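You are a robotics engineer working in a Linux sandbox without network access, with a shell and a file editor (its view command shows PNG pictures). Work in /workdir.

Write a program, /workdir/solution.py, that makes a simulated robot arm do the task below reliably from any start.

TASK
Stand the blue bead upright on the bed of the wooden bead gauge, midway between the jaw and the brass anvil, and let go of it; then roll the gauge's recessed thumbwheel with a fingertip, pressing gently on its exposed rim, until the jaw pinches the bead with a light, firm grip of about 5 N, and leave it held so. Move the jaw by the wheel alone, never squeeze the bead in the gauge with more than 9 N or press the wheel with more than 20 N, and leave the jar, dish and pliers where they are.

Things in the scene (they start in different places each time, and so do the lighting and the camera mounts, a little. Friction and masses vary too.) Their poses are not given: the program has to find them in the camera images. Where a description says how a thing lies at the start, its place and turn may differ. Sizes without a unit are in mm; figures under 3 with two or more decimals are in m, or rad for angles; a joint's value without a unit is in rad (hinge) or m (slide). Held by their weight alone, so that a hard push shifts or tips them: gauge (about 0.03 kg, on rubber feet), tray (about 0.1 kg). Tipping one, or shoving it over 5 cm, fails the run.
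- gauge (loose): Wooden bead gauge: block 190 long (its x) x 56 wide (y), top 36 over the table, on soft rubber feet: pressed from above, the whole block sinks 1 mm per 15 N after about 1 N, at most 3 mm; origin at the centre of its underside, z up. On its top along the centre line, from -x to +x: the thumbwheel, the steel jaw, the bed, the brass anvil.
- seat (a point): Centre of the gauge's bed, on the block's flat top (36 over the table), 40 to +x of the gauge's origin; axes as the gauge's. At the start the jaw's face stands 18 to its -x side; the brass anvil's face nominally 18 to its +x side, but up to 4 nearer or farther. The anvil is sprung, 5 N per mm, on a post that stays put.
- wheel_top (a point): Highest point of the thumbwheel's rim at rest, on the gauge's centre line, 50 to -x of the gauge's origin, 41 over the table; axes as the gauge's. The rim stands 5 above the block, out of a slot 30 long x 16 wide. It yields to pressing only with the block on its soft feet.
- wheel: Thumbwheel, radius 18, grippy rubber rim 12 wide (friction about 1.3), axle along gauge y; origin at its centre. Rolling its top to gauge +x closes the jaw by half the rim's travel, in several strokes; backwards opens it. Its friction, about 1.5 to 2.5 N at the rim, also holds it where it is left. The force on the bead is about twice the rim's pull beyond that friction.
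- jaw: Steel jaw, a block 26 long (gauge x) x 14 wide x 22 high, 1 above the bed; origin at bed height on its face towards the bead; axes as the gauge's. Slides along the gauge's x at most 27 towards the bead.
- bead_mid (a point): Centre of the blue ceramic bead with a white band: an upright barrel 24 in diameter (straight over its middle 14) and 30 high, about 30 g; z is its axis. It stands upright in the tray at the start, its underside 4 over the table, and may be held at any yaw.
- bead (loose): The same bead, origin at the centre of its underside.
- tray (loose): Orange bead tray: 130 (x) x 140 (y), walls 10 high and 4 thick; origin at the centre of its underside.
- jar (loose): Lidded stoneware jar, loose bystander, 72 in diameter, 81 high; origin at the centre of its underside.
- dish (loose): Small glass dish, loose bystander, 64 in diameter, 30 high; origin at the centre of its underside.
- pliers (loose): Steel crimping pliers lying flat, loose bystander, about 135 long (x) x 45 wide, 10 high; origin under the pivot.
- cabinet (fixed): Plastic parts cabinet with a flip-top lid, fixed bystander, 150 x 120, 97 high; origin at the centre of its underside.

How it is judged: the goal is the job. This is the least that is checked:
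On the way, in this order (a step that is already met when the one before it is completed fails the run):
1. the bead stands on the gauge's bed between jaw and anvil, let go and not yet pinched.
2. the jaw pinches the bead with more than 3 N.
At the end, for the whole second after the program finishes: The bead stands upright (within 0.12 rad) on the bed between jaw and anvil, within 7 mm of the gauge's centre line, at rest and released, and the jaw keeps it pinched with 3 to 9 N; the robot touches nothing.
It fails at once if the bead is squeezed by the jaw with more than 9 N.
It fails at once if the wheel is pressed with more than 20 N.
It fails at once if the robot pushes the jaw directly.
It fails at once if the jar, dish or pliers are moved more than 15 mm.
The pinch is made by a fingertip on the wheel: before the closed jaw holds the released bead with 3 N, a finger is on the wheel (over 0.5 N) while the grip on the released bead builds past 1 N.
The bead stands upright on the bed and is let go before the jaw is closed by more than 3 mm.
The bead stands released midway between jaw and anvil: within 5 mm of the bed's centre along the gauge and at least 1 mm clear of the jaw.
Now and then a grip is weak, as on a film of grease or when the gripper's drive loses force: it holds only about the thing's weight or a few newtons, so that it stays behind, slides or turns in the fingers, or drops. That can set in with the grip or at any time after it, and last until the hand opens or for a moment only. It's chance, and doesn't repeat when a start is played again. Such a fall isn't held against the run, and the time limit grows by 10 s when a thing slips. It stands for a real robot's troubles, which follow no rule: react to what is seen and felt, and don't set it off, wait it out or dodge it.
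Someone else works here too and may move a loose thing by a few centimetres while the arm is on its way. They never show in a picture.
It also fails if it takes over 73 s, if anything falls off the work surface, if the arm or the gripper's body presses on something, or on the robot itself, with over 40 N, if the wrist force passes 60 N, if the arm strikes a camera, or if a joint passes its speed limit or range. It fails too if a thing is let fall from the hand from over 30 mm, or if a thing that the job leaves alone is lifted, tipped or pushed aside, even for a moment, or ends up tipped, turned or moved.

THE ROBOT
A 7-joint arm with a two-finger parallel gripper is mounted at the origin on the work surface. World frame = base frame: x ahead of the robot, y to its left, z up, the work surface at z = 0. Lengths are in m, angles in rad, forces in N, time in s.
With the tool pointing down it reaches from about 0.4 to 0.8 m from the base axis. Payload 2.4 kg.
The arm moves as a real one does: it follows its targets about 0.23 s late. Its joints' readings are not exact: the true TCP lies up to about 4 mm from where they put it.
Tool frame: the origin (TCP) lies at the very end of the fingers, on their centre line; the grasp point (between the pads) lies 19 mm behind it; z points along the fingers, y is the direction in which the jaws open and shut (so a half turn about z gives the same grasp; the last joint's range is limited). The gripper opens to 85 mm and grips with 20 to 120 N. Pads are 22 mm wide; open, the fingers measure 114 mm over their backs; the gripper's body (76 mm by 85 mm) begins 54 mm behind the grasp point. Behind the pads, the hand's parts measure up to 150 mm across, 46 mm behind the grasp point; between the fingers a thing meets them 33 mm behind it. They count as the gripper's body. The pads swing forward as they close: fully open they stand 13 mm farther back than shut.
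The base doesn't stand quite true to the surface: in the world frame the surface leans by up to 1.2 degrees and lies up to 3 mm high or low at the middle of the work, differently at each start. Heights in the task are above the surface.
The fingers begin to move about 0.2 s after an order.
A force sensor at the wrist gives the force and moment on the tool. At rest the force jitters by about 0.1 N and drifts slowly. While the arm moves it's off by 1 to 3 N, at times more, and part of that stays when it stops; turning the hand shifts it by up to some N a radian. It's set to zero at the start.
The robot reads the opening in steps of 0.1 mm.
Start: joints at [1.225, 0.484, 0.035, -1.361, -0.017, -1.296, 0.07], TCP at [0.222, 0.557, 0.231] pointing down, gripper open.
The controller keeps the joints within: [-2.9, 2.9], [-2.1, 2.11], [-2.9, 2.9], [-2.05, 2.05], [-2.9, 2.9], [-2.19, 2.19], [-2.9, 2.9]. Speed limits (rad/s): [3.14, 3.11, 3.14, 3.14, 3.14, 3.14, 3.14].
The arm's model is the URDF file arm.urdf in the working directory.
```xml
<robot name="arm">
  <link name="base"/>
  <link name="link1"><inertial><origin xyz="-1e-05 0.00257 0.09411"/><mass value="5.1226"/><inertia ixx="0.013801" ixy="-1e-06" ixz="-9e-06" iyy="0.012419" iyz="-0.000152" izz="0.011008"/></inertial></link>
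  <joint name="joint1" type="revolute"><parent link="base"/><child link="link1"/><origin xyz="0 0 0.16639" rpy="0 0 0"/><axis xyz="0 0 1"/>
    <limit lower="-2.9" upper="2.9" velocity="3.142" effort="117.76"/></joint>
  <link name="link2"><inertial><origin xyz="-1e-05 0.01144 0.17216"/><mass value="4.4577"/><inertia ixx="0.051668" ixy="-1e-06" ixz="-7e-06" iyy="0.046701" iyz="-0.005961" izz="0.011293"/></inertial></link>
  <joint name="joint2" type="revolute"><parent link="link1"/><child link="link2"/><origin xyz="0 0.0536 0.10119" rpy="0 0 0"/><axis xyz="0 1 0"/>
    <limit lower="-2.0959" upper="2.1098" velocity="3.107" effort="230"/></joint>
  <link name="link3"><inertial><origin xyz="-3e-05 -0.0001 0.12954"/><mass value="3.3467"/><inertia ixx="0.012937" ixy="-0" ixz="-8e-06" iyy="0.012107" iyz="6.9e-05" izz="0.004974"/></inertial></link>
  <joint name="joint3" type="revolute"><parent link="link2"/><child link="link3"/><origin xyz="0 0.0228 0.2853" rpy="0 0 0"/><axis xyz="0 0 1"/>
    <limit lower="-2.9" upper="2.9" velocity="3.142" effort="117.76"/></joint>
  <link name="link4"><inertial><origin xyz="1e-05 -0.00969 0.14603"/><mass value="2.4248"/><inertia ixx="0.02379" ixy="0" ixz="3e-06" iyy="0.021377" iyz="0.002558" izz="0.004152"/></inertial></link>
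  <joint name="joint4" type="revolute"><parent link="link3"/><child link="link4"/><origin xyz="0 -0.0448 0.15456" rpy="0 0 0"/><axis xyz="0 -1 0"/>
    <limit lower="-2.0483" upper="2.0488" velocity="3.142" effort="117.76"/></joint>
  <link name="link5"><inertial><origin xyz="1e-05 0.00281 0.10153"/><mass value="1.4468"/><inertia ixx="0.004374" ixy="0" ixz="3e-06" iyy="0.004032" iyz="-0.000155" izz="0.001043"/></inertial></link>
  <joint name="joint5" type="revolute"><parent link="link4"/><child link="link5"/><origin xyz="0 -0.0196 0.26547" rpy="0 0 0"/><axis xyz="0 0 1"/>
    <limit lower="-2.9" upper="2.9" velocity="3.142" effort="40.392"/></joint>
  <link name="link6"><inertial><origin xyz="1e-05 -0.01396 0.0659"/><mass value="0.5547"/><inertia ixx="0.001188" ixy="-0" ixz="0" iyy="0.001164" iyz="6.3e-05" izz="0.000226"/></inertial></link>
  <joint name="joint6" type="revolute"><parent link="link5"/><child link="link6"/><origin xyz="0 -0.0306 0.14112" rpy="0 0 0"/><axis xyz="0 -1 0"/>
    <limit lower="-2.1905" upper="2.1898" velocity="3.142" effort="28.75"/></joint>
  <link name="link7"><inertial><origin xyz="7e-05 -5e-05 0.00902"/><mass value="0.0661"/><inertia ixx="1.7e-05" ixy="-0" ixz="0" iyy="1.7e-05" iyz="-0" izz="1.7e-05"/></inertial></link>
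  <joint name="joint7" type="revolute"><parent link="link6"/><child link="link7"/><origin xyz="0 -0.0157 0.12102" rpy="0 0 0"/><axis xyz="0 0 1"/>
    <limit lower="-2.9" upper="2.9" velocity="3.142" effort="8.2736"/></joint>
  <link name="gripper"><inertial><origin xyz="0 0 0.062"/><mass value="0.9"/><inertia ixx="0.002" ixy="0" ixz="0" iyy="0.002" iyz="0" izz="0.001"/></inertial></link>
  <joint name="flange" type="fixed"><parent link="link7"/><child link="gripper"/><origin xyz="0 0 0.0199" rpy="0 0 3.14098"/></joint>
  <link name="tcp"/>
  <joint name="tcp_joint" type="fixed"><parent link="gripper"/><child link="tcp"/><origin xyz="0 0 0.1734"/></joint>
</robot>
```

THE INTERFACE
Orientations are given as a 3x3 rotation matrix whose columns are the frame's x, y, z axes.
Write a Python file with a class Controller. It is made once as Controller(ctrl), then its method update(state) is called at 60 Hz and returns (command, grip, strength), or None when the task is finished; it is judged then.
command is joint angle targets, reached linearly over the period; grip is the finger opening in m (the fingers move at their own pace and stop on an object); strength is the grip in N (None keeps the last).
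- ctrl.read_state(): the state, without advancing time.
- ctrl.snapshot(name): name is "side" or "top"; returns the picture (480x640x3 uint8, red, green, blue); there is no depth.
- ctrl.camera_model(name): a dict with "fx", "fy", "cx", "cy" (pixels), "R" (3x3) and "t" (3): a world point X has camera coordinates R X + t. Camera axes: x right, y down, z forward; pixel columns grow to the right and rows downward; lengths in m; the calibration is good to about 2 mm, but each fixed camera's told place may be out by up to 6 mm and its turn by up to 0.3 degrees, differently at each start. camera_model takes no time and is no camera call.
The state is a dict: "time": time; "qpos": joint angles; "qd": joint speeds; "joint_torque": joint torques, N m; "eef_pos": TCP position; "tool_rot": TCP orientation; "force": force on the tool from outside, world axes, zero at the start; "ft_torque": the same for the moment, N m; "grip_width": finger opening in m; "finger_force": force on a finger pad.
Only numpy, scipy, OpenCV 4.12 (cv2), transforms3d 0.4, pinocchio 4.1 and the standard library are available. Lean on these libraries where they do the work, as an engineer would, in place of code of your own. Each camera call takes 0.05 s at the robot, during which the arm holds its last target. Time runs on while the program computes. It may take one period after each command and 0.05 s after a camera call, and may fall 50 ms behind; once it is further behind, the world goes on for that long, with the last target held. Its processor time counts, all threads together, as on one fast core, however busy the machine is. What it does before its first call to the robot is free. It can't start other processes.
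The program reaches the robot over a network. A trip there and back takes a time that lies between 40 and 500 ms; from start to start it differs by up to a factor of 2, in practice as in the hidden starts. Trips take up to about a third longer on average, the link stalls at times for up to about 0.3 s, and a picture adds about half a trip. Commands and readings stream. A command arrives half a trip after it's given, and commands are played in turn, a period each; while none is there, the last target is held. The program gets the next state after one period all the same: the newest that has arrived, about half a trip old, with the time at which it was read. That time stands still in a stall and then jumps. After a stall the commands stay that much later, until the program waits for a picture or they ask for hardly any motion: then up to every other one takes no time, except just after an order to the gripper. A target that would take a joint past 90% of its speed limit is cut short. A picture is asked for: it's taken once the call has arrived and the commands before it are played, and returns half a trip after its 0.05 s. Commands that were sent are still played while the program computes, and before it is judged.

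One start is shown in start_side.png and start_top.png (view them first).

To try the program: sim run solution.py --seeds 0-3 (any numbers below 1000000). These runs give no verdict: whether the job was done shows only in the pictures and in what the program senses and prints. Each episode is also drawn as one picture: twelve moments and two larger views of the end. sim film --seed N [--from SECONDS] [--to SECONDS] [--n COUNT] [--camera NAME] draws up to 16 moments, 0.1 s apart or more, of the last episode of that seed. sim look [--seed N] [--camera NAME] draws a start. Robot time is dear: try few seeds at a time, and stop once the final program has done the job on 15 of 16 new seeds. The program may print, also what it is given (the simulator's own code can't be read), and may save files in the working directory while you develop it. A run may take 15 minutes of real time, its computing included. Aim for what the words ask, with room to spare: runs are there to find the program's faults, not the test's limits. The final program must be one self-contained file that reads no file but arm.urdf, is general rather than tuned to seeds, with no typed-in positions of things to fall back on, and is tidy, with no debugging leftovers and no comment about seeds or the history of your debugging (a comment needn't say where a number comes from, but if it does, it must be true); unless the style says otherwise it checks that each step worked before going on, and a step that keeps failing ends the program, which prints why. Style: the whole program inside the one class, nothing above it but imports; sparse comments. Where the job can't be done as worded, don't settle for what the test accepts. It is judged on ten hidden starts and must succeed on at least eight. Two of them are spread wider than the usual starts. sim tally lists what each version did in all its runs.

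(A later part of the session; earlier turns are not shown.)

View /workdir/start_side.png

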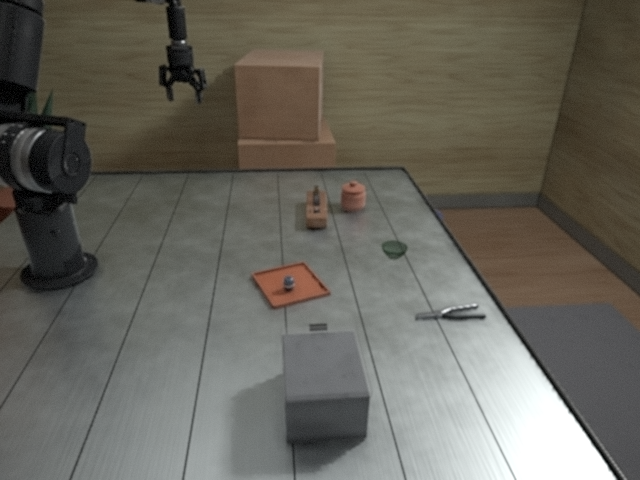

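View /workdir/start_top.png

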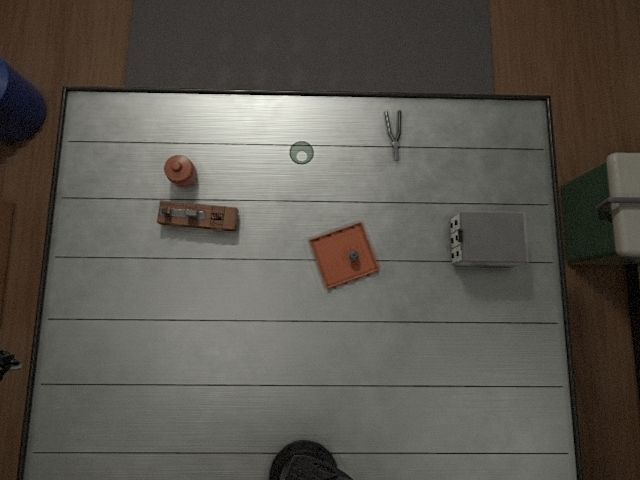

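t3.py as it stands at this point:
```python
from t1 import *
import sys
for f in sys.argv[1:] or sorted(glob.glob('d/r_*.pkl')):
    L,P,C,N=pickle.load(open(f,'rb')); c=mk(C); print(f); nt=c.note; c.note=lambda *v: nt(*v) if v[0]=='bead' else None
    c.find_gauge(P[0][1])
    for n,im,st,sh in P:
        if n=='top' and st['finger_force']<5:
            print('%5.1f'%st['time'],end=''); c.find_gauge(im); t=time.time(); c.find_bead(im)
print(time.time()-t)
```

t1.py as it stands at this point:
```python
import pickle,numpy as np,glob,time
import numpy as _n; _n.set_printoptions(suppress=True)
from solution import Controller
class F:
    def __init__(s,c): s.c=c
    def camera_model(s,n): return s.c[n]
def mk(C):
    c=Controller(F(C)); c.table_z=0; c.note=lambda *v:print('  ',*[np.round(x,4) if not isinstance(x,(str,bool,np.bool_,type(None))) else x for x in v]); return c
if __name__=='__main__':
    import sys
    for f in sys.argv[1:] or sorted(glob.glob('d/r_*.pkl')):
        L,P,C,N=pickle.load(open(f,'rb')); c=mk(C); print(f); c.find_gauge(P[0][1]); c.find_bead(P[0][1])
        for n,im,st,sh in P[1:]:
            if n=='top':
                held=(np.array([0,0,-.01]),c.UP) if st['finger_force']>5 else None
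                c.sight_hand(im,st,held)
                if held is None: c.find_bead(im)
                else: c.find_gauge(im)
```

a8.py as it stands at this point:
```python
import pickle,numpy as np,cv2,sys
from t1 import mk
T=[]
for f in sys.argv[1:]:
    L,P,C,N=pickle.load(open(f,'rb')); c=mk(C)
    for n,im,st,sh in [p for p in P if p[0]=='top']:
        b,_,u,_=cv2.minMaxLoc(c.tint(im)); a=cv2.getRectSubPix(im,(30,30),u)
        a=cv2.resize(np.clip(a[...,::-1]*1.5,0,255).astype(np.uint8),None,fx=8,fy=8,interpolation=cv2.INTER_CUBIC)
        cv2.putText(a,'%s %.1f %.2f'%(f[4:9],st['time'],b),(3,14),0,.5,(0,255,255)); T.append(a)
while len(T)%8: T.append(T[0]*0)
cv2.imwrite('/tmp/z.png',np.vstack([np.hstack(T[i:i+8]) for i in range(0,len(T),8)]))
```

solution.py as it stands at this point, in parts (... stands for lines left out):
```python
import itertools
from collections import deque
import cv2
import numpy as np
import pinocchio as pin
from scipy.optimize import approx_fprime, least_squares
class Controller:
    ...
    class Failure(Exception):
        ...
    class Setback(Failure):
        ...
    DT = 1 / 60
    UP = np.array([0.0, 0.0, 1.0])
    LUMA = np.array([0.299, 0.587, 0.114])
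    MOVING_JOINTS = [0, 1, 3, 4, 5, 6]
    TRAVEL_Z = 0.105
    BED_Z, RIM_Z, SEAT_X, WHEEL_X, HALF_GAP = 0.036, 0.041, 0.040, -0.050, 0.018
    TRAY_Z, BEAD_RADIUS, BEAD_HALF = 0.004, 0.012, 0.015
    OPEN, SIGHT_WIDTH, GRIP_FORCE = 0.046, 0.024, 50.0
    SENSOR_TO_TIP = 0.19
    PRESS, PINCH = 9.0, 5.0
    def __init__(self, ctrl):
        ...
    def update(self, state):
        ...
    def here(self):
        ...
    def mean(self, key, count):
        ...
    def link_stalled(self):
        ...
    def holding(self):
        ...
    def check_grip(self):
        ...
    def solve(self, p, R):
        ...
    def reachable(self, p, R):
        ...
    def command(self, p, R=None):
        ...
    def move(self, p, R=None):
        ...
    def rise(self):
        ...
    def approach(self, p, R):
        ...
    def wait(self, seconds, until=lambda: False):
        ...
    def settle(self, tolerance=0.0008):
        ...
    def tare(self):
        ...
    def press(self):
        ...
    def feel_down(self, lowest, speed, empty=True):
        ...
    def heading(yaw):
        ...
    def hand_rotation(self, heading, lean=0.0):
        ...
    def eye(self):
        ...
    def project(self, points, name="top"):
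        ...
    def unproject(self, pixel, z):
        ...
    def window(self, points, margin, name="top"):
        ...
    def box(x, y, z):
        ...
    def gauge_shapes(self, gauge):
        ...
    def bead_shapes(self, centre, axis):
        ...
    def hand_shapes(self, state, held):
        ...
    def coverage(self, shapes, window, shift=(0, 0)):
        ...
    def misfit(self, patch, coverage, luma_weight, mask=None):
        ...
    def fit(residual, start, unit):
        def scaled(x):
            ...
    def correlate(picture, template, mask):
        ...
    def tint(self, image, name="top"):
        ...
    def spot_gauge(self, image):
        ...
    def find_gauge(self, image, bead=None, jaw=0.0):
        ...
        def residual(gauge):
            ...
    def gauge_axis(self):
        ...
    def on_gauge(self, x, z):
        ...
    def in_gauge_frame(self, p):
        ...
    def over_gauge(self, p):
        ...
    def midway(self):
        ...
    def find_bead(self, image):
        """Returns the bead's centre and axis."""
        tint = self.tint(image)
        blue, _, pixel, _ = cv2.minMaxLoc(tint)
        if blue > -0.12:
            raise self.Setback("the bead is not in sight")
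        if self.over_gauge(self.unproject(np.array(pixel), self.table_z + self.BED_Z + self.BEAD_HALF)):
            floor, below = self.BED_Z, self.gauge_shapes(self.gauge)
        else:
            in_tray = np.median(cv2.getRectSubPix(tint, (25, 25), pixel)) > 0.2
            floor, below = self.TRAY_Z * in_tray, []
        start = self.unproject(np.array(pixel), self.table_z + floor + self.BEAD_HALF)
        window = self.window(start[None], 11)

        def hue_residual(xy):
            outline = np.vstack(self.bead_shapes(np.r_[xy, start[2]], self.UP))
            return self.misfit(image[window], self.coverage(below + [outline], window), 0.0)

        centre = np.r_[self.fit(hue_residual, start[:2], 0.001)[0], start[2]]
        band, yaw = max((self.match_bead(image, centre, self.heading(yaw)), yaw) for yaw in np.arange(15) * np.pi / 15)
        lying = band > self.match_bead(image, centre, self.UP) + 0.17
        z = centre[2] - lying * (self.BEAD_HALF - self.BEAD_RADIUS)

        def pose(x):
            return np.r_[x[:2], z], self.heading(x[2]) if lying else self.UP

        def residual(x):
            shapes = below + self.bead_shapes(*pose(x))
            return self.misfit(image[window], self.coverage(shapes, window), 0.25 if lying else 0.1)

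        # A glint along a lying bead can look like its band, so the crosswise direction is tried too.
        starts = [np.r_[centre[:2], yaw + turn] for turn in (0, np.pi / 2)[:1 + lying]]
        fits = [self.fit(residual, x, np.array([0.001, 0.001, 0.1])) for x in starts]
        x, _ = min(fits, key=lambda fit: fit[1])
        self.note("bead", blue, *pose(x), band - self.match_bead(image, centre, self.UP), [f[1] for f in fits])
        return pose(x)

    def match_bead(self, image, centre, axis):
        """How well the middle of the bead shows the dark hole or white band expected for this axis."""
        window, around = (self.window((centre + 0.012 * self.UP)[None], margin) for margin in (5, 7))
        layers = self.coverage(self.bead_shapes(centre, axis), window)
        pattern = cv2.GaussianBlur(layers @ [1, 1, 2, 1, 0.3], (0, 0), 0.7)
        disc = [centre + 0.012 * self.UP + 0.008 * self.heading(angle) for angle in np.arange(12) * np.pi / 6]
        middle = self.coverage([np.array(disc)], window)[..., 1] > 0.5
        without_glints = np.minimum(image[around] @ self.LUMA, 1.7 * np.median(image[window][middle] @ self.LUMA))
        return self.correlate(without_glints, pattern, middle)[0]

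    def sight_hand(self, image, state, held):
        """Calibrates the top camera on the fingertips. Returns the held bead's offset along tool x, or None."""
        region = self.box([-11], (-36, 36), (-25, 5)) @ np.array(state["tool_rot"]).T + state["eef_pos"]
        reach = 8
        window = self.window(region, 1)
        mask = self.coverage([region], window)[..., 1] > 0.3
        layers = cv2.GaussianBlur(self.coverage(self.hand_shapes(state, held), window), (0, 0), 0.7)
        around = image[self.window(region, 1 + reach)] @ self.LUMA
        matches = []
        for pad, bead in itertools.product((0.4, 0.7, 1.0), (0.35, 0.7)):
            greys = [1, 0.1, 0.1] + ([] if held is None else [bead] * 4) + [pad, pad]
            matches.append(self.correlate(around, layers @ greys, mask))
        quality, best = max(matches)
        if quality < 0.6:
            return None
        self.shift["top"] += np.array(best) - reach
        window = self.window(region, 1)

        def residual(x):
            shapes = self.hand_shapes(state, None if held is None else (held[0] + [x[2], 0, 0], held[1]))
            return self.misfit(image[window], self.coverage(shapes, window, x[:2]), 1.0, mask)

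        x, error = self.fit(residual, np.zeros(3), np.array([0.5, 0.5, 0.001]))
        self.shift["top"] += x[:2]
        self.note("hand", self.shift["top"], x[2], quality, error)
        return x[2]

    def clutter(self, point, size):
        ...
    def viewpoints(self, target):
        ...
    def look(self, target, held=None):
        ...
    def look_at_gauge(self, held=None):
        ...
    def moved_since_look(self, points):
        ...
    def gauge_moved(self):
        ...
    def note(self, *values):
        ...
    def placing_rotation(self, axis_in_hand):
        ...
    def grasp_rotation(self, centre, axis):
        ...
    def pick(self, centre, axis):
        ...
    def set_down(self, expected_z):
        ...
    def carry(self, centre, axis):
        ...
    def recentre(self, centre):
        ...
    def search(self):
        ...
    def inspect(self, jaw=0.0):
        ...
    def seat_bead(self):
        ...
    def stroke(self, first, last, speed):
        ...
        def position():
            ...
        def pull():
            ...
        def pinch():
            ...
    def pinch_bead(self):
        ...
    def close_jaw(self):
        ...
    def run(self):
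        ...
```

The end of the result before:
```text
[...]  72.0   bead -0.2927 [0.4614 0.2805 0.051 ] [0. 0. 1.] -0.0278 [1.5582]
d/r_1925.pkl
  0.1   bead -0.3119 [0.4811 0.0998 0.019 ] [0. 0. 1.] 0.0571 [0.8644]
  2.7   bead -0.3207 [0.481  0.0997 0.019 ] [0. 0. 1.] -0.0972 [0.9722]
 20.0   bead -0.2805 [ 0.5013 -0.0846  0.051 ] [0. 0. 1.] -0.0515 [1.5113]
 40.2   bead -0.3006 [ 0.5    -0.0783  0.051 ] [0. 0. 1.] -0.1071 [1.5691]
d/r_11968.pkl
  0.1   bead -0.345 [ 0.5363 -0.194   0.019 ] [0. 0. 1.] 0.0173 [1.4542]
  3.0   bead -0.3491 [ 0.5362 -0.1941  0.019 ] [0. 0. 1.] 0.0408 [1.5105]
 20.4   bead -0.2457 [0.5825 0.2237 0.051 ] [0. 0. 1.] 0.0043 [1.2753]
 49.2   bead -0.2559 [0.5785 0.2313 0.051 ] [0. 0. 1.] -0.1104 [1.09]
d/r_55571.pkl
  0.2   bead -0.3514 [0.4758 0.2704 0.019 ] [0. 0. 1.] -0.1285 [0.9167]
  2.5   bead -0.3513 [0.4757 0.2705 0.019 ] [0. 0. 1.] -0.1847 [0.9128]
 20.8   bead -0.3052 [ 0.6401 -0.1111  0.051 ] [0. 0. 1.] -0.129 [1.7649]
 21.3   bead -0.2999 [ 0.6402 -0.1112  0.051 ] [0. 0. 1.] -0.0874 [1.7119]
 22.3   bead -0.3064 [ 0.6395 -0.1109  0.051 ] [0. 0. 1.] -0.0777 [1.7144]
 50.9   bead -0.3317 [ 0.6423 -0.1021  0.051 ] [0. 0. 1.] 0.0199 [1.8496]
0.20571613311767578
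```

```bash
cd /workdir; python3 - <<'E'
s=open('solution.py').read()
a=s.index('        band, yaw = max((self.match_bead'); b=s.index('    def sight_hand')
s=s[:a]+'''        yaws = np.arange(15) * np.pi / 15
        band = max(self.match_bead(image, centre, self.heading(yaw))[0] for yaw in yaws)
        lying, yaw = band > self.match_bead(image, centre, self.UP)[0] + 0.17, 0.0
        if lying:
            # A glint along the bead can pass for the band in its middle, but not over its whole outline.
            (_, xy), yaw = max((self.match_bead(image, centre, self.heading(yaw), whole=True), yaw) for yaw in yaws)
            centre = np.r_[xy, centre[2] - self.BEAD_HALF + self.BEAD_RADIUS]

        def pose(x):
            return np.r_[x[:2], centre[2]], self.heading(x[2]) if lying else self.UP

        def residual(x):
            shapes = below + self.bead_shapes(*pose(x))
            return self.misfit(image[window], self.coverage(shapes, window), 0.3 if lying else 0.1)

        x, _ = self.fit(residual, np.r_[centre[:2], yaw], np.array([0.001, 0.001, 0.1]))
        self.note("bead", blue, *pose(x), band - self.match_bead(image, centre, self.UP)[0])
        return pose(x)

    def match_bead(self, image, centre, axis, whole=False):
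        """How well the dark hole or white band expected for this axis shows near the centre, and where."""
        middle, reach = centre + 0.012 * self.UP, 3 if whole else 2
        window, around = (self.window(middle[None], margin) for margin in (9, 9 + reach))
        layers = self.coverage(self.bead_shapes(centre, axis), window)
        pattern = cv2.GaussianBlur(layers @ [1, 1, 2, 1, 0.3], (0, 0), 0.7)
        disc = np.array([middle + 0.008 * self.heading(angle) for angle in np.arange(12) * np.pi / 6])
        core = self.coverage([disc], window)[..., 1] > 0.5
        mask = cv2.GaussianBlur(layers[..., 0], (0, 0), 1.0) < 0.2 if whole else core
        without_glints = np.minimum(image[around] @ self.LUMA, 1.7 * np.median(image[window][core] @ self.LUMA))
        score, best = self.correlate(without_glints, pattern, mask)
        return score, tuple(self.unproject(self.project(centre) + best - reach, centre[2])[:2])

'''+s[b:]
open('solution.py','w').write(s)
E
OMP_NUM_THREADS=1 python3 t3.py d/r_41382.pkl d/r_57161.pkl; sed -i 's/0.7+1.4\*/0.6+1.5*/' drop.txt; sed -i '1a np.set_printoptions(suppress=True)' wrap.txt; cat solution.py wrap.txt drop.txt > devdrop.py
```

```text
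d/r_41382.pkl
  0.1   bead -0.2193 [0.5382 0.1381 0.019 ] [0. 0. 1.] -0.0338
  2.7   bead -0.2272 [0.5382 0.1381 0.019 ] [0. 0. 1.] -0.0836
 11.1   bead -0.1639 [ 0.562  -0.0287  0.012 ] [-0.4975  0.8675  0.    ] 0.3211
 11.5   bead -0.1652 [ 0.5624 -0.0271  0.012 ] [-0.4889  0.8724  0.    ] 0.3209
 12.6   bead -0.1683 [ 0.5607 -0.0299  0.012 ] [-0.6514  0.7587  0.    ] 0.0905
 29.8   bead -0.211 [ 0.5483 -0.1235  0.048 ] [-0.2644  0.9644  0.    ] 0.6447
 46.4   bead -0.2302 [ 0.5475 -0.1249  0.048 ] [0.1331 0.9911 0.    ] 0.4645
d/r_57161.pkl
  0.1   bead -0.3482 [ 0.5608 -0.2116  0.019 ] [0. 0. 1.] 0.0483
  3.0   bead -0.3532 [ 0.5608 -0.2116  0.019 ] [0. 0. 1.] 0.0313
 13.0   bead -0.303 [ 0.6026 -0.1816  0.016 ] [0.8532 0.5215 0.    ] 0.4204
 13.5   bead -0.2946 [ 0.602  -0.1812  0.016 ] [0.756  0.6546 0.    ] 0.4354
 16.0   bead -0.3018 [ 0.6026 -0.1819  0.016 ] [0.8485 0.5292 0.    ] 0.3886
 33.5   bead -0.3094 [0.4619 0.2763 0.051 ] [0. 0. 1.] -0.0338
 50.5   bead -0.3013 [0.4608 0.2706 0.051 ] [0. 0. 1.] -0.1518
 72.0   bead -0.2927 [0.4614 0.2805 0.051 ] [0. 0. 1.] -0.0278
0.31200408935546875
```

```bash
cd /workdir; cat > t4.py <<'E'
from t1 import *; import cv2
np.set_printoptions(linewidth=200,precision=2)
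for f,ts in (('d/r_41382.pkl',{12.6:131,29.8:104,46.4:83}),('d/r_57161.pkl',{13.0:140,13.5:140,16.0:140})):
    L,P,C,N=pickle.load(open(f,'rb')); c=mk(C); c.note=lambda *v:0; c.find_gauge(P[0][1])
    for n,im,st,sh in P:
        if n=='top' and round(st['time'],1) in ts:
            ce,_=c.find_bead(im); w=c.window(ce[None],11); below=c.gauge_shapes(c.gauge) if c.over_gauge(ce) else []
            yaws=np.arange(12)*15; out=[];o2=[]
            for y in yaws:
                ax=c.heading(np.radians(y))
                r=lambda x:c.misfit(im[w],c.coverage(below+[np.vstack(c.bead_shapes(np.r_[x,ce[2]],ax))],w),0)
                x,e=c.fit(r,ce[:2],.001); out.append(e)
                o2.append(np.sqrt(np.mean(c.misfit(im[w],c.coverage(below+c.bead_shapes(np.r_[x,ce[2]],ax),w),0)**2)))
            print(ts[round(st['time'],1)],'hue',yaws[np.argmin(out)],np.array(out)); print('    huelayers',yaws[np.argmin(o2)],np.array(o2))
            print('    ncc',np.array([c.match_bead(im,np.r_[x,ce[2]],c.heading(np.radians(y)),True)[0] for y in yaws]))
E
OMP_NUM_THREADS=1 python3 t4.py
```

```text
131 hue 135 [1.08 1.17 1.21 1.21 1.17 1.08 0.99 0.88 0.79 0.76 0.83 0.96]
    huelayers 135 [1.05 1.03 0.99 0.98 1.03 1.03 0.9  0.73 0.49 0.48 0.7  0.93]
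    ncc [0.57 0.56 0.55 0.51 0.49 0.43 0.45 0.47 0.59 0.58 0.54 0.57]
104 hue 105 [1.34 1.31 1.3  1.24 1.2  1.21 1.17 1.07 1.13 1.26 1.3  1.33]
    huelayers 105 [1.08 1.08 1.13 1.15 1.16 1.16 1.11 0.95 1.06 1.25 1.14 1.12]
    ncc [0.5  0.55 0.58 0.53 0.38 0.46 0.55 0.62 0.59 0.49 0.41 0.44]
83 hue 90 [1.43 1.44 1.49 1.41 1.26 1.11 1.08 1.23 1.4  1.49 1.45 1.43]
    huelayers 90 [1.11 1.21 1.38 1.39 1.22 0.98 0.91 1.11 1.36 1.43 1.25 1.13]
    ncc [0.46 0.44 0.42 0.43 0.54 0.73 0.75 0.59 0.53 0.46 0.45 0.48]
140 hue 135 [7.99 8.13 8.24 8.28 8.19 8.12 8.04 7.9  7.76 7.68 7.7  7.81]
    huelayers 60 [7.79 7.76 7.69 7.65 7.64 7.79 7.88 7.83 7.74 7.66 7.66 7.73]
    ncc [0.63 0.63 0.64 0.58 0.59 0.51 0.46 0.45 0.58 0.56 0.59 0.6 ]
140 hue 135 [8.1  8.25 8.36 8.39 8.3  8.22 8.13 7.99 7.86 7.78 7.8  7.92]
    huelayers 60 [7.87 7.82 7.75 7.7  7.7  7.88 7.96 7.92 7.84 7.76 7.75 7.83]
    ncc [0.6  0.68 0.71 0.69 0.63 0.54 0.51 0.48 0.53 0.54 0.57 0.57]
140 hue 135 [9.28 9.42 9.56 9.57 9.5  9.43 9.36 9.22 9.08 8.99 8.99 9.11]
    huelayers 45 [9.05 8.99 8.91 8.85 8.88 9.04 9.14 9.13 9.05 8.96 8.95 9.01]
    ncc [0.6  0.67 0.67 0.63 0.63 0.5  0.47 0.44 0.54 0.57 0.59 0.62]
```

```bash
cd /workdir; python3 - <<'E'
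s=open('solution.py').read()
a=s.index('        window = self.window(start[None], 11)'); b=s.index('    def sight_hand')
s=s[:a]+'''        window = self.window(start[None], 11)

        def pose(x):
            if len(x) == 2:
                return np.r_[x, start[2]], self.UP
            return np.r_[x[:2], start[2] - self.BEAD_HALF + self.BEAD_RADIUS], self.heading(x[2])

        def outline_residual(x):
            return self.misfit(image[window], self.coverage(below + [np.vstack(self.bead_shapes(*pose(x)))], window), 0.0)

        def full_residual(x):
            return self.misfit(image[window], self.coverage(below + self.bead_shapes(*pose(x)), window), 0.1)

        xy, _ = self.fit(outline_residual, start[:2], 0.001)
        lying = [np.r_[xy, yaw] for yaw in np.arange(12) * np.pi / 12]
        band = max(self.match_bead(image, pose(xy)[0], pose(x)[1]) for x in lying)
        hole = self.match_bead(image, *pose(xy))
        if band < hole + 0.17:
            x, _ = self.fit(full_residual, xy, 0.001)
        else:
            # A glint can pass for the band, so the direction is taken from the outline.
            guess = min(lying, key=lambda x: np.abs(outline_residual(x)).sum())
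            x, _ = self.fit(outline_residual, guess, np.array([0.001, 0.001, 0.1]))
        self.note("bead", blue, *pose(x), band, hole)
        return pose(x)

    def match_bead(self, image, centre, axis):
        """How well the middle of the bead shows the dark hole or white band expected for this axis."""
        middle = centre + self.BEAD_RADIUS * self.UP
        window, around = (self.window(middle[None], margin) for margin in (5, 7))
        layers = self.coverage(self.bead_shapes(centre, axis), window)
        pattern = cv2.GaussianBlur(layers @ [1, 1, 2, 1, 0.3], (0, 0), 0.7)
        disc = np.array([middle + 0.008 * self.heading(angle) for angle in np.arange(12) * np.pi / 6])
        mask = self.coverage([disc], window)[..., 1] > 0.5
        without_glints = np.minimum(image[around] @ self.LUMA, 1.7 * np.median(image[window][mask] @ self.LUMA))
        return self.correlate(without_glints, pattern, mask)[0]

'''+s[b:]
open('solution.py','w').write(s)
E
OMP_NUM_THREADS=1 python3 t3.py d/r_41382.pkl d/r_57161.pkl; cat solution.py wrap.txt drop.txt > devdrop.py; sim run devdrop.py --seeds 6,9,10,11 | tee /tmp/o | grep -v -e ' rim ' -e ' jaw '; python3 a8.py $(grep -o 'd/r_.*pkl' /tmp/o | uniq)
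```

View /tmp/z.png

```text
d/r_41382.pkl
  0.1   bead -0.2193 [0.5384 0.1382 0.019 ] [0. 0. 1.] 0.5964 0.6361
  2.7   bead -0.2272 [0.5382 0.1381 0.019 ] [0. 0. 1.] 0.552 0.632
 11.1   bead -0.1639 [ 0.5673 -0.034   0.012 ] [ 0.9967 -0.0812  0.    ] 0.6229 0.3305
 11.5   bead -0.1652 [ 0.5669 -0.0338  0.012 ] [-0.9828  0.1847  0.    ] 0.5906 0.3456
 12.6   bead -0.1683 [ 0.5645 -0.0288  0.012 ] [-0.6485  0.7612  0.    ] 0.6277 0.1846
 29.8   bead -0.211 [ 0.548  -0.1253  0.048 ] [-0.3197  0.9475  0.    ] 0.8127 0.2712
 46.4   bead -0.2302 [ 0.5471 -0.1249  0.048 ] [0.0737 0.9973 0.    ] 0.8415 0.2497
d/r_57161.pkl
  0.1   bead -0.3482 [ 0.5609 -0.2116  0.019 ] [0. 0. 1.] 0.7106 0.6622
  3.0   bead -0.3532 [ 0.5608 -0.2116  0.019 ] [0. 0. 1.] 0.6885 0.6572
 13.0   bead -0.303 [ 0.5995 -0.1837  0.016 ] [-0.6907  0.7231  0.    ] 0.7195 0.1923
 13.5   bead -0.2946 [ 0.5994 -0.1841  0.016 ] [-0.6626  0.749   0.    ] 0.7509 0.3071
 16.0   bead -0.3018 [ 0.5994 -0.184   0.016 ] [-0.6715  0.741   0.    ] 0.7145 0.2956
 33.5   bead -0.3094 [0.4619 0.2763 0.051 ] [0. 0. 1.] 0.6188 0.6344
 50.5   bead -0.3013 [0.4608 0.2706 0.051 ] [0. 0. 1.] 0.6152 0.767
 72.0   bead -0.2927 [0.4624 0.2826 0.051 ] [0. 0. 1.] 0.632 0.6652
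0.3030564785003662
seed 6: ran (63.37 s, 2.89 s of it while the program computed)
  peaks (forces smoothed over 0.04 s; joint_speed as a share of its limit): {'wrist_N': 12.2, 'joint_speed': 0.69}
  printed:
    0.0 gauge [ 0.5431 -0.1649  1.4834 -0.0002  0.0004] 2.3738
    0.0 bead -0.2193 [0.5384 0.1382 0.019 ] [0. 0. 1.] 0.5964 0.6361
    2.5 hand [1.7189 0.9093] 0.0 0.9133 4.1806
    2.5 bead -0.2324 [0.5405 0.1423 0.019 ] [0. 0. 1.] 0.5553 0.615
    2.5 off 0.2659 0.0294
    4.5 new 0
    8.7 grasp 0.0035 0.022 48.9045
    drop after 1.173219771705908
    Trying again: the bead slipped from the fingers
    11.2 bead -0.1844 [ 0.5403 -0.0267  0.0155] [0.1895 0.9819 0.    ] 0.8475 0.3618
    12.4 hand [1.8263 1.1122] 0.0 0.9513 4.5708
    12.4 bead -0.1883 [ 0.5405 -0.026   0.0155] [0.0986 0.9951 0.    ] 0.8871 0.4666
    12.4 off 0.0982 0.0147
    15.2 new 0
    18.4 grasp 0.0173 0.0173 45.0673
    Trying again: the grasp missed the bead
    19.9 bead -0.1772 [ 0.5419 -0.0259  0.0293] [0.0212 0.9998 0.    ] 0.7492 0.4349
    22.2 hand [1.909  1.2719] 0.0 0.9477 4.0564
    22.2 bead -0.1851 [ 0.5402 -0.0258  0.0293] [0.0272 0.9996 0.    ] 0.8049 0.3624
    22.2 off 0.0984 0.015
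    24.9 new 0
    29.4 grasp 0.0155 0.0187 47.0697
    32.2 hand [2.0149 1.3347] -0.0003 0.76 9.6075
    32.2 gauge [ 0.5436 -0.1579  1.4842 -0.0018 -0.002 ] 2.5327
    33.5 new 0
    36.0 bed 0.0104 0.0186 47.5983
    38.3 hand [1.7717 1.0217] 0.0 0.9538 4.5383
    38.3 bead -0.2141 [ 0.5418 -0.1184  0.0739] [0.2323 0.9726 0.    ] 0.8886 0.2844
    38.3 gauge [ 0.5406 -0.1578  1.4848 -0.0018  0.0017] 2.5626
    38.3 bead -0.2141 [ 0.542  -0.1178  0.0739] [0.2488 0.9685 0.    ] 0.7041 0.301
    38.3 off 0.0008 0.002
    40.0 new 0
    44.2 grasp 0.0259 0.0 0.2555
    Trying again: the grasp missed the bead
    45.4 bead -0.2147 [ 0.5315 -0.1121  0.0739] [-0.4418  0.8971  0.    ] 0.6741 0.3983
    46.8 hand [1.8282 0.9543] 0.0 0.9666 3.9669
    46.8 bead -0.221 [ 0.5421 -0.1175  0.0739] [0.2598 0.9657 0.    ] 0.8434 0.3177
    46.8 gauge [ 0.5403 -0.1576  1.4851 -0.0018  0.0001] 2.5388
    46.8 bead -0.221 [ 0.544  -0.11    0.0739] [0.3045 0.9525 0.    ] 0.8288 0.323
    46.8 off 0.0087 0.0004
    48.5 new 0
    52.9 grasp 0.0259 0.0 0.0
    Trying again: the grasp missed the bead
    54.1 bead -0.2152 [ 0.5391 -0.1118  0.0739] [ 1.     -0.0036  0.    ] 0.8456 0.387
    55.5 hand [1.8437 0.9558] 0.0 0.9662 3.8352
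    55.5 bead -0.2056 [ 0.5419 -0.1177  0.0739] [0.2473 0.9689 0.    ] 0.8891 0.304
    55.5 gauge [ 0.5404 -0.1575  1.4846 -0.0018  0.0004] 2.5418
    55.5 bead -0.2056 [ 0.5419 -0.1178  0.0739] [0.2483 0.9687 0.    ] 0.8302 0.3241
    55.5 off 0.0006 0.002
    57.2 new 0
    61.4 grasp 0.0259 0.0 0.2615
    Trying again: the grasp missed the bead
    Giving up: the bead could not be seated: the grasp missed the bead
    d/r_41382.pkl
seed 9: ran (68.5 s, 2.23 s of it while the program computed)
  peaks (forces smoothed over 0.04 s; joint_speed as a share of its limit): {'wrist_N': 12.72, 'joint_speed': 0.73}; upsets: ['gauge was moved 22 mm at 1.8 s']
  printed:
    0.0 gauge [0.646  0.1231 1.7607 0.0025 0.0002] 2.5246
    0.0 bead -0.3647 [ 0.5613 -0.1357  0.019 ] [0. 0. 1.] 0.6673 0.8255
    2.7 hand [-0.2482 -1.2792] 0.0 0.9361 4.49
    2.7 bead -0.3781 [ 0.5582 -0.1365  0.019 ] [0. 0. 1.] 0.7077 0.8208
    2.7 off -0.2796 0.1352
    4.7 new 0
    9.3 grasp 0.0003 0.0221 49.0328
    drop after 0.8005072695526451
    Trying again: the bead slipped from the fingers
    11.4 bead -0.3297 [ 0.5954 -0.1308  0.0163] [-0.8042  0.5943  0.    ] 0.8036 0.2723
    13.0 hand [-0.1612 -1.2125] 0.0 0.9368 5.2206
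    13.0 bead -0.3286 [ 0.5976 -0.1306  0.0163] [-0.9535  0.3015  0.    ] 0.8152 0.2671
    13.0 off -0.2813 0.0954
    16.2 new 0
    20.0 grasp 0.0042 0.0234 48.9757
    23.6 hand [ 0.9186 -2.3542] 0.0004 0.7397 9.5519
    23.6 gauge [ 0.62    0.1136  1.7583  0.0019 -0.0001] 2.7058
    26.1 new 0
    31.0 bed -0.0085 0.0216 51.0039
    34.2 hand [ 0.8621 -2.132 ] 0.0 0.7456 7.8369
    34.2 bead -0.3141 [0.6128 0.1586 0.0467] [0. 0. 1.] 0.7117 0.7321
    34.2 gauge [ 0.6223  0.1145  1.7627  0.0019 -0.0001] 3.0119
    34.2 bead -0.3141 [0.6124 0.1603 0.0467] [0. 0. 1.] 0.6819 0.8027
    34.2 off 0.0059 0.001
    36.2 new 0
    39.7 grasp -0.0043 0.0221 51.0506
    41.9 bed -0.0031 0.0229 25.7247
    44.3 hand [ 0.5988 -2.1472] 0.0 0.7683 8.2323
    44.3 bead -0.3253 [0.6154 0.1544 0.0437] [0. 0. 1.] 0.6931 0.7172
    44.3 gauge [ 0.6231  0.1142  1.763   0.0019 -0.0004] 3.0799
    44.3 bead -0.3253 [0.6153 0.1544 0.0437] [0. 0. 1.] 0.6928 0.7147
    44.3 off 0.0 -0.0001
    46.4 new 0
    51.9 stroke -0.0068 0.0058 0.0123 3.0648 0.0
    57.0 stroke -0.007 0.006 0.0127 3.0977 0.2167
    64.7 stroke -0.0045 0.0045 0.0085 3.0636 4.8723
    66.5 hand [ 0.8039 -2.352 ] 0.0 0.8422 6.459
    66.5 bead -0.3157 [0.6143 0.1638 0.0437] [0. 0. 1.] 0.6801 0.846
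    66.5 gauge [0.6227 0.1146 1.762  0.0019 0.0159] 2.9985
    66.5 bead -0.3157 [0.6137 0.1651 0.0437] [0. 0. 1.] 0.6944 0.9009
    66.5 end -0.0035 -0.0008 0.0159 0.0168
    d/r_25133.pkl
seed 10: ran (69.65 s, 1.93 s of it while the program computed)
  peaks (forces smoothed over 0.04 s; joint_speed as a share of its limit): {'wrist_N': 17.04, 'joint_speed': 0.65}
  printed:
    0.0 gauge [ 0.6151 -0.2385  1.3239 -0.0016 -0.0002] 2.5832
    0.0 bead -0.2393 [0.4791 0.0503 0.019 ] [0. 0. 1.] 0.5194 0.7677
    2.5 hand [0.5326 1.7658] 0.0 0.9367 5.4178
    2.5 bead -0.2482 [0.4836 0.0527 0.019 ] [0. 0. 1.] 0.543 0.722
    2.5 off 0.211 0.1987
    4.4 new 0
    8.8 grasp 0.0034 0.0221 48.9048
    drop after 1.695431803028987
    10.9 hand [0.853  1.5693] 0.0038 0.7096 10.4786
    10.9 gauge [ 0.6181 -0.2356  1.3247 -0.0018 -0.0005] 2.8173
    13.0 new 0
    Trying again: the bead slipped from the fingers
    14.8 bead -0.1976 [ 0.7881 -0.0348  0.0154] [-0.8388  0.5444  0.    ] 0.8037 0.4084
    16.8 hand [1.003  2.0561] 0.0 0.9265 6.968
    16.8 bead -0.1983 [ 0.7893 -0.034   0.0154] [-0.8458  0.5334  0.    ] 0.8186 0.3356
    16.8 off 0.1981 -0.1169
    19.0 new 0
    22.7 grasp 0.017 0.013 34.4649
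    Trying again: the grasp missed the bead
    26.4 bead -0.1919 [ 0.7843 -0.0344  0.029 ] [-0.8125  0.583   0.    ] 0.8575 0.3171
    29.3 hand [0.8839 2.114 ] 0.0 0.9388 7.4922
    29.3 bead -0.1882 [ 0.7846 -0.0346  0.029 ] [-0.8033  0.5955  0.    ] 0.8875 0.3504
    29.3 off 0.1965 -0.1125
    31.4 new 0
    36.5 grasp 0.0196 0.0 2.2626
    Trying again: the grasp missed the bead
    38.0 bead -0.1294 [ 0.7803 -0.0568  0.0346] [0. 0. 1.] 0.6267 0.5438
    39.6 hand [1.0994 2.0281] 0.0 0.9382 11.8699
    39.6 bead -0.2033 [ 0.7758 -0.055   0.0316] [-0.8644  0.5029  0.    ] 0.7871 0.276
    39.6 off 0.1745 -0.1089
    41.8 new 0
    47.4 grasp 0.0076 0.0191 48.724
    49.9 hand [0.7347 2.2926] -0.0009 0.922 8.6408
    49.9 gauge [ 0.6189 -0.2351  1.3244 -0.0021 -0.0006] 2.8837
    52.6 new 0
    57.0 hand [0.6567 2.6646] -0.006 0.8673 9.4273
    57.0 gauge [ 0.6199 -0.2352  1.3242 -0.0021 -0.0004] 2.8664
    59.5 new 0
    63.8 hand [0.7892 2.6693] -0.0025 0.8852 10.2729
    63.8 gauge [ 0.6199 -0.235   1.3243 -0.0021 -0.0004] 2.8598
    66.4 new 0
    d/r_43730.pkl
seed 11: ran (62.95 s, 2.19 s of it while the program computed)
  peaks (forces smoothed over 0.04 s; joint_speed as a share of its limit): {'wrist_N': 15.71, 'joint_speed': 0.86}
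  printed:
    0.0 gauge [ 0.5994 -0.1754  1.2369  0.0001  0.0001] 3.3454
    0.0 bead -0.3414 [0.5036 0.1463 0.019 ] [0. 0. 1.] 0.4812 0.7499
    2.4 hand [1.2083 3.1681] 0.0 0.9313 4.6136
    2.4 bead -0.3422 [0.5118 0.1494 0.019 ] [0. 0. 1.] 0.4886 0.7235
    2.4 off 0.2381 0.1892
    4.4 new 0
    9.7 grasp -0.0047 0.022 48.8922
    drop after 2.067681990127403
    12.0 hand [0.685  5.2502] 0.0006 0.7846 12.2307
    12.0 gauge [ 0.614  -0.1747  1.238   0.     -0.    ] 3.7162
    13.9 new 0
    Trying again: the bead slipped from the fingers
    16.0 bead -0.2717 [0.6904 0.0018 0.0073] [0.9294 0.369  0.    ] 0.7677 0.3907
    17.6 hand [1.3892 3.3577] 0.0 0.902 7.4192
    17.6 bead -0.2731 [0.685  0.0038 0.0073] [0.9363 0.3511 0.    ] 0.7092 0.2757
    17.6 off 0.1519 -0.0087
    20.7 new 0
    24.8 grasp -0.0026 0.0229 19.5051
    27.6 hand [1.2111 3.9359] 0.0003 0.8454 12.2877
    27.6 gauge [ 0.6102 -0.1729  1.2384 -0.0001 -0.0002] 3.8146
    29.2 new 0
    33.0 bed 0.0002 0.0218 50.0661
    35.3 hand [1.1995 3.5682] 0.0 0.8922 8.833
    35.3 bead -0.3932 [ 0.6241 -0.1353  0.0456] [0.3307 0.9437 0.    ] 0.4943 0.1037
    35.3 gauge [ 0.6089 -0.1729  1.24   -0.0001  0.0003] 3.7825
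    35.3 bead -0.3932 [ 0.6241 -0.1353  0.0456] [0.3349 0.9422 0.    ] 0.4917 0.1028
    35.3 off 0.0006 -0.0022
    37.0 new 0
    40.6 grasp -0.0024 0.022 49.783
    42.4 hand [1.1445 3.6555] 0.0075 0.8677 8.9703
    42.4 gauge [ 0.6094 -0.173   1.2371 -0.0001 -0.0002] 3.5304
    45.2 new 0
    49.6 hand [1.2085 3.8902] 0.0066 0.8558 10.201
    49.6 gauge [ 0.61   -0.1729  1.2384  0.     -0.0001] 3.7571
    52.3 new 0
    57.0 hand [1.2086 4.0251] 0.0066 0.8533 10.6631
    57.0 gauge [ 0.6104 -0.1729  1.2381 -0.0001 -0.0001] 3.7488
    59.7 new 0
    d/r_38978.pkl
seed 6 drawn, picture: /workdir/pics/film_23_6.png
seed 9 drawn, picture: /workdir/pics/film_23_9.png
seed 10 drawn, picture: /workdir/pics/film_23_10.png
seed 11 drawn, picture: /workdir/pics/film_23_11.png
4 run
```

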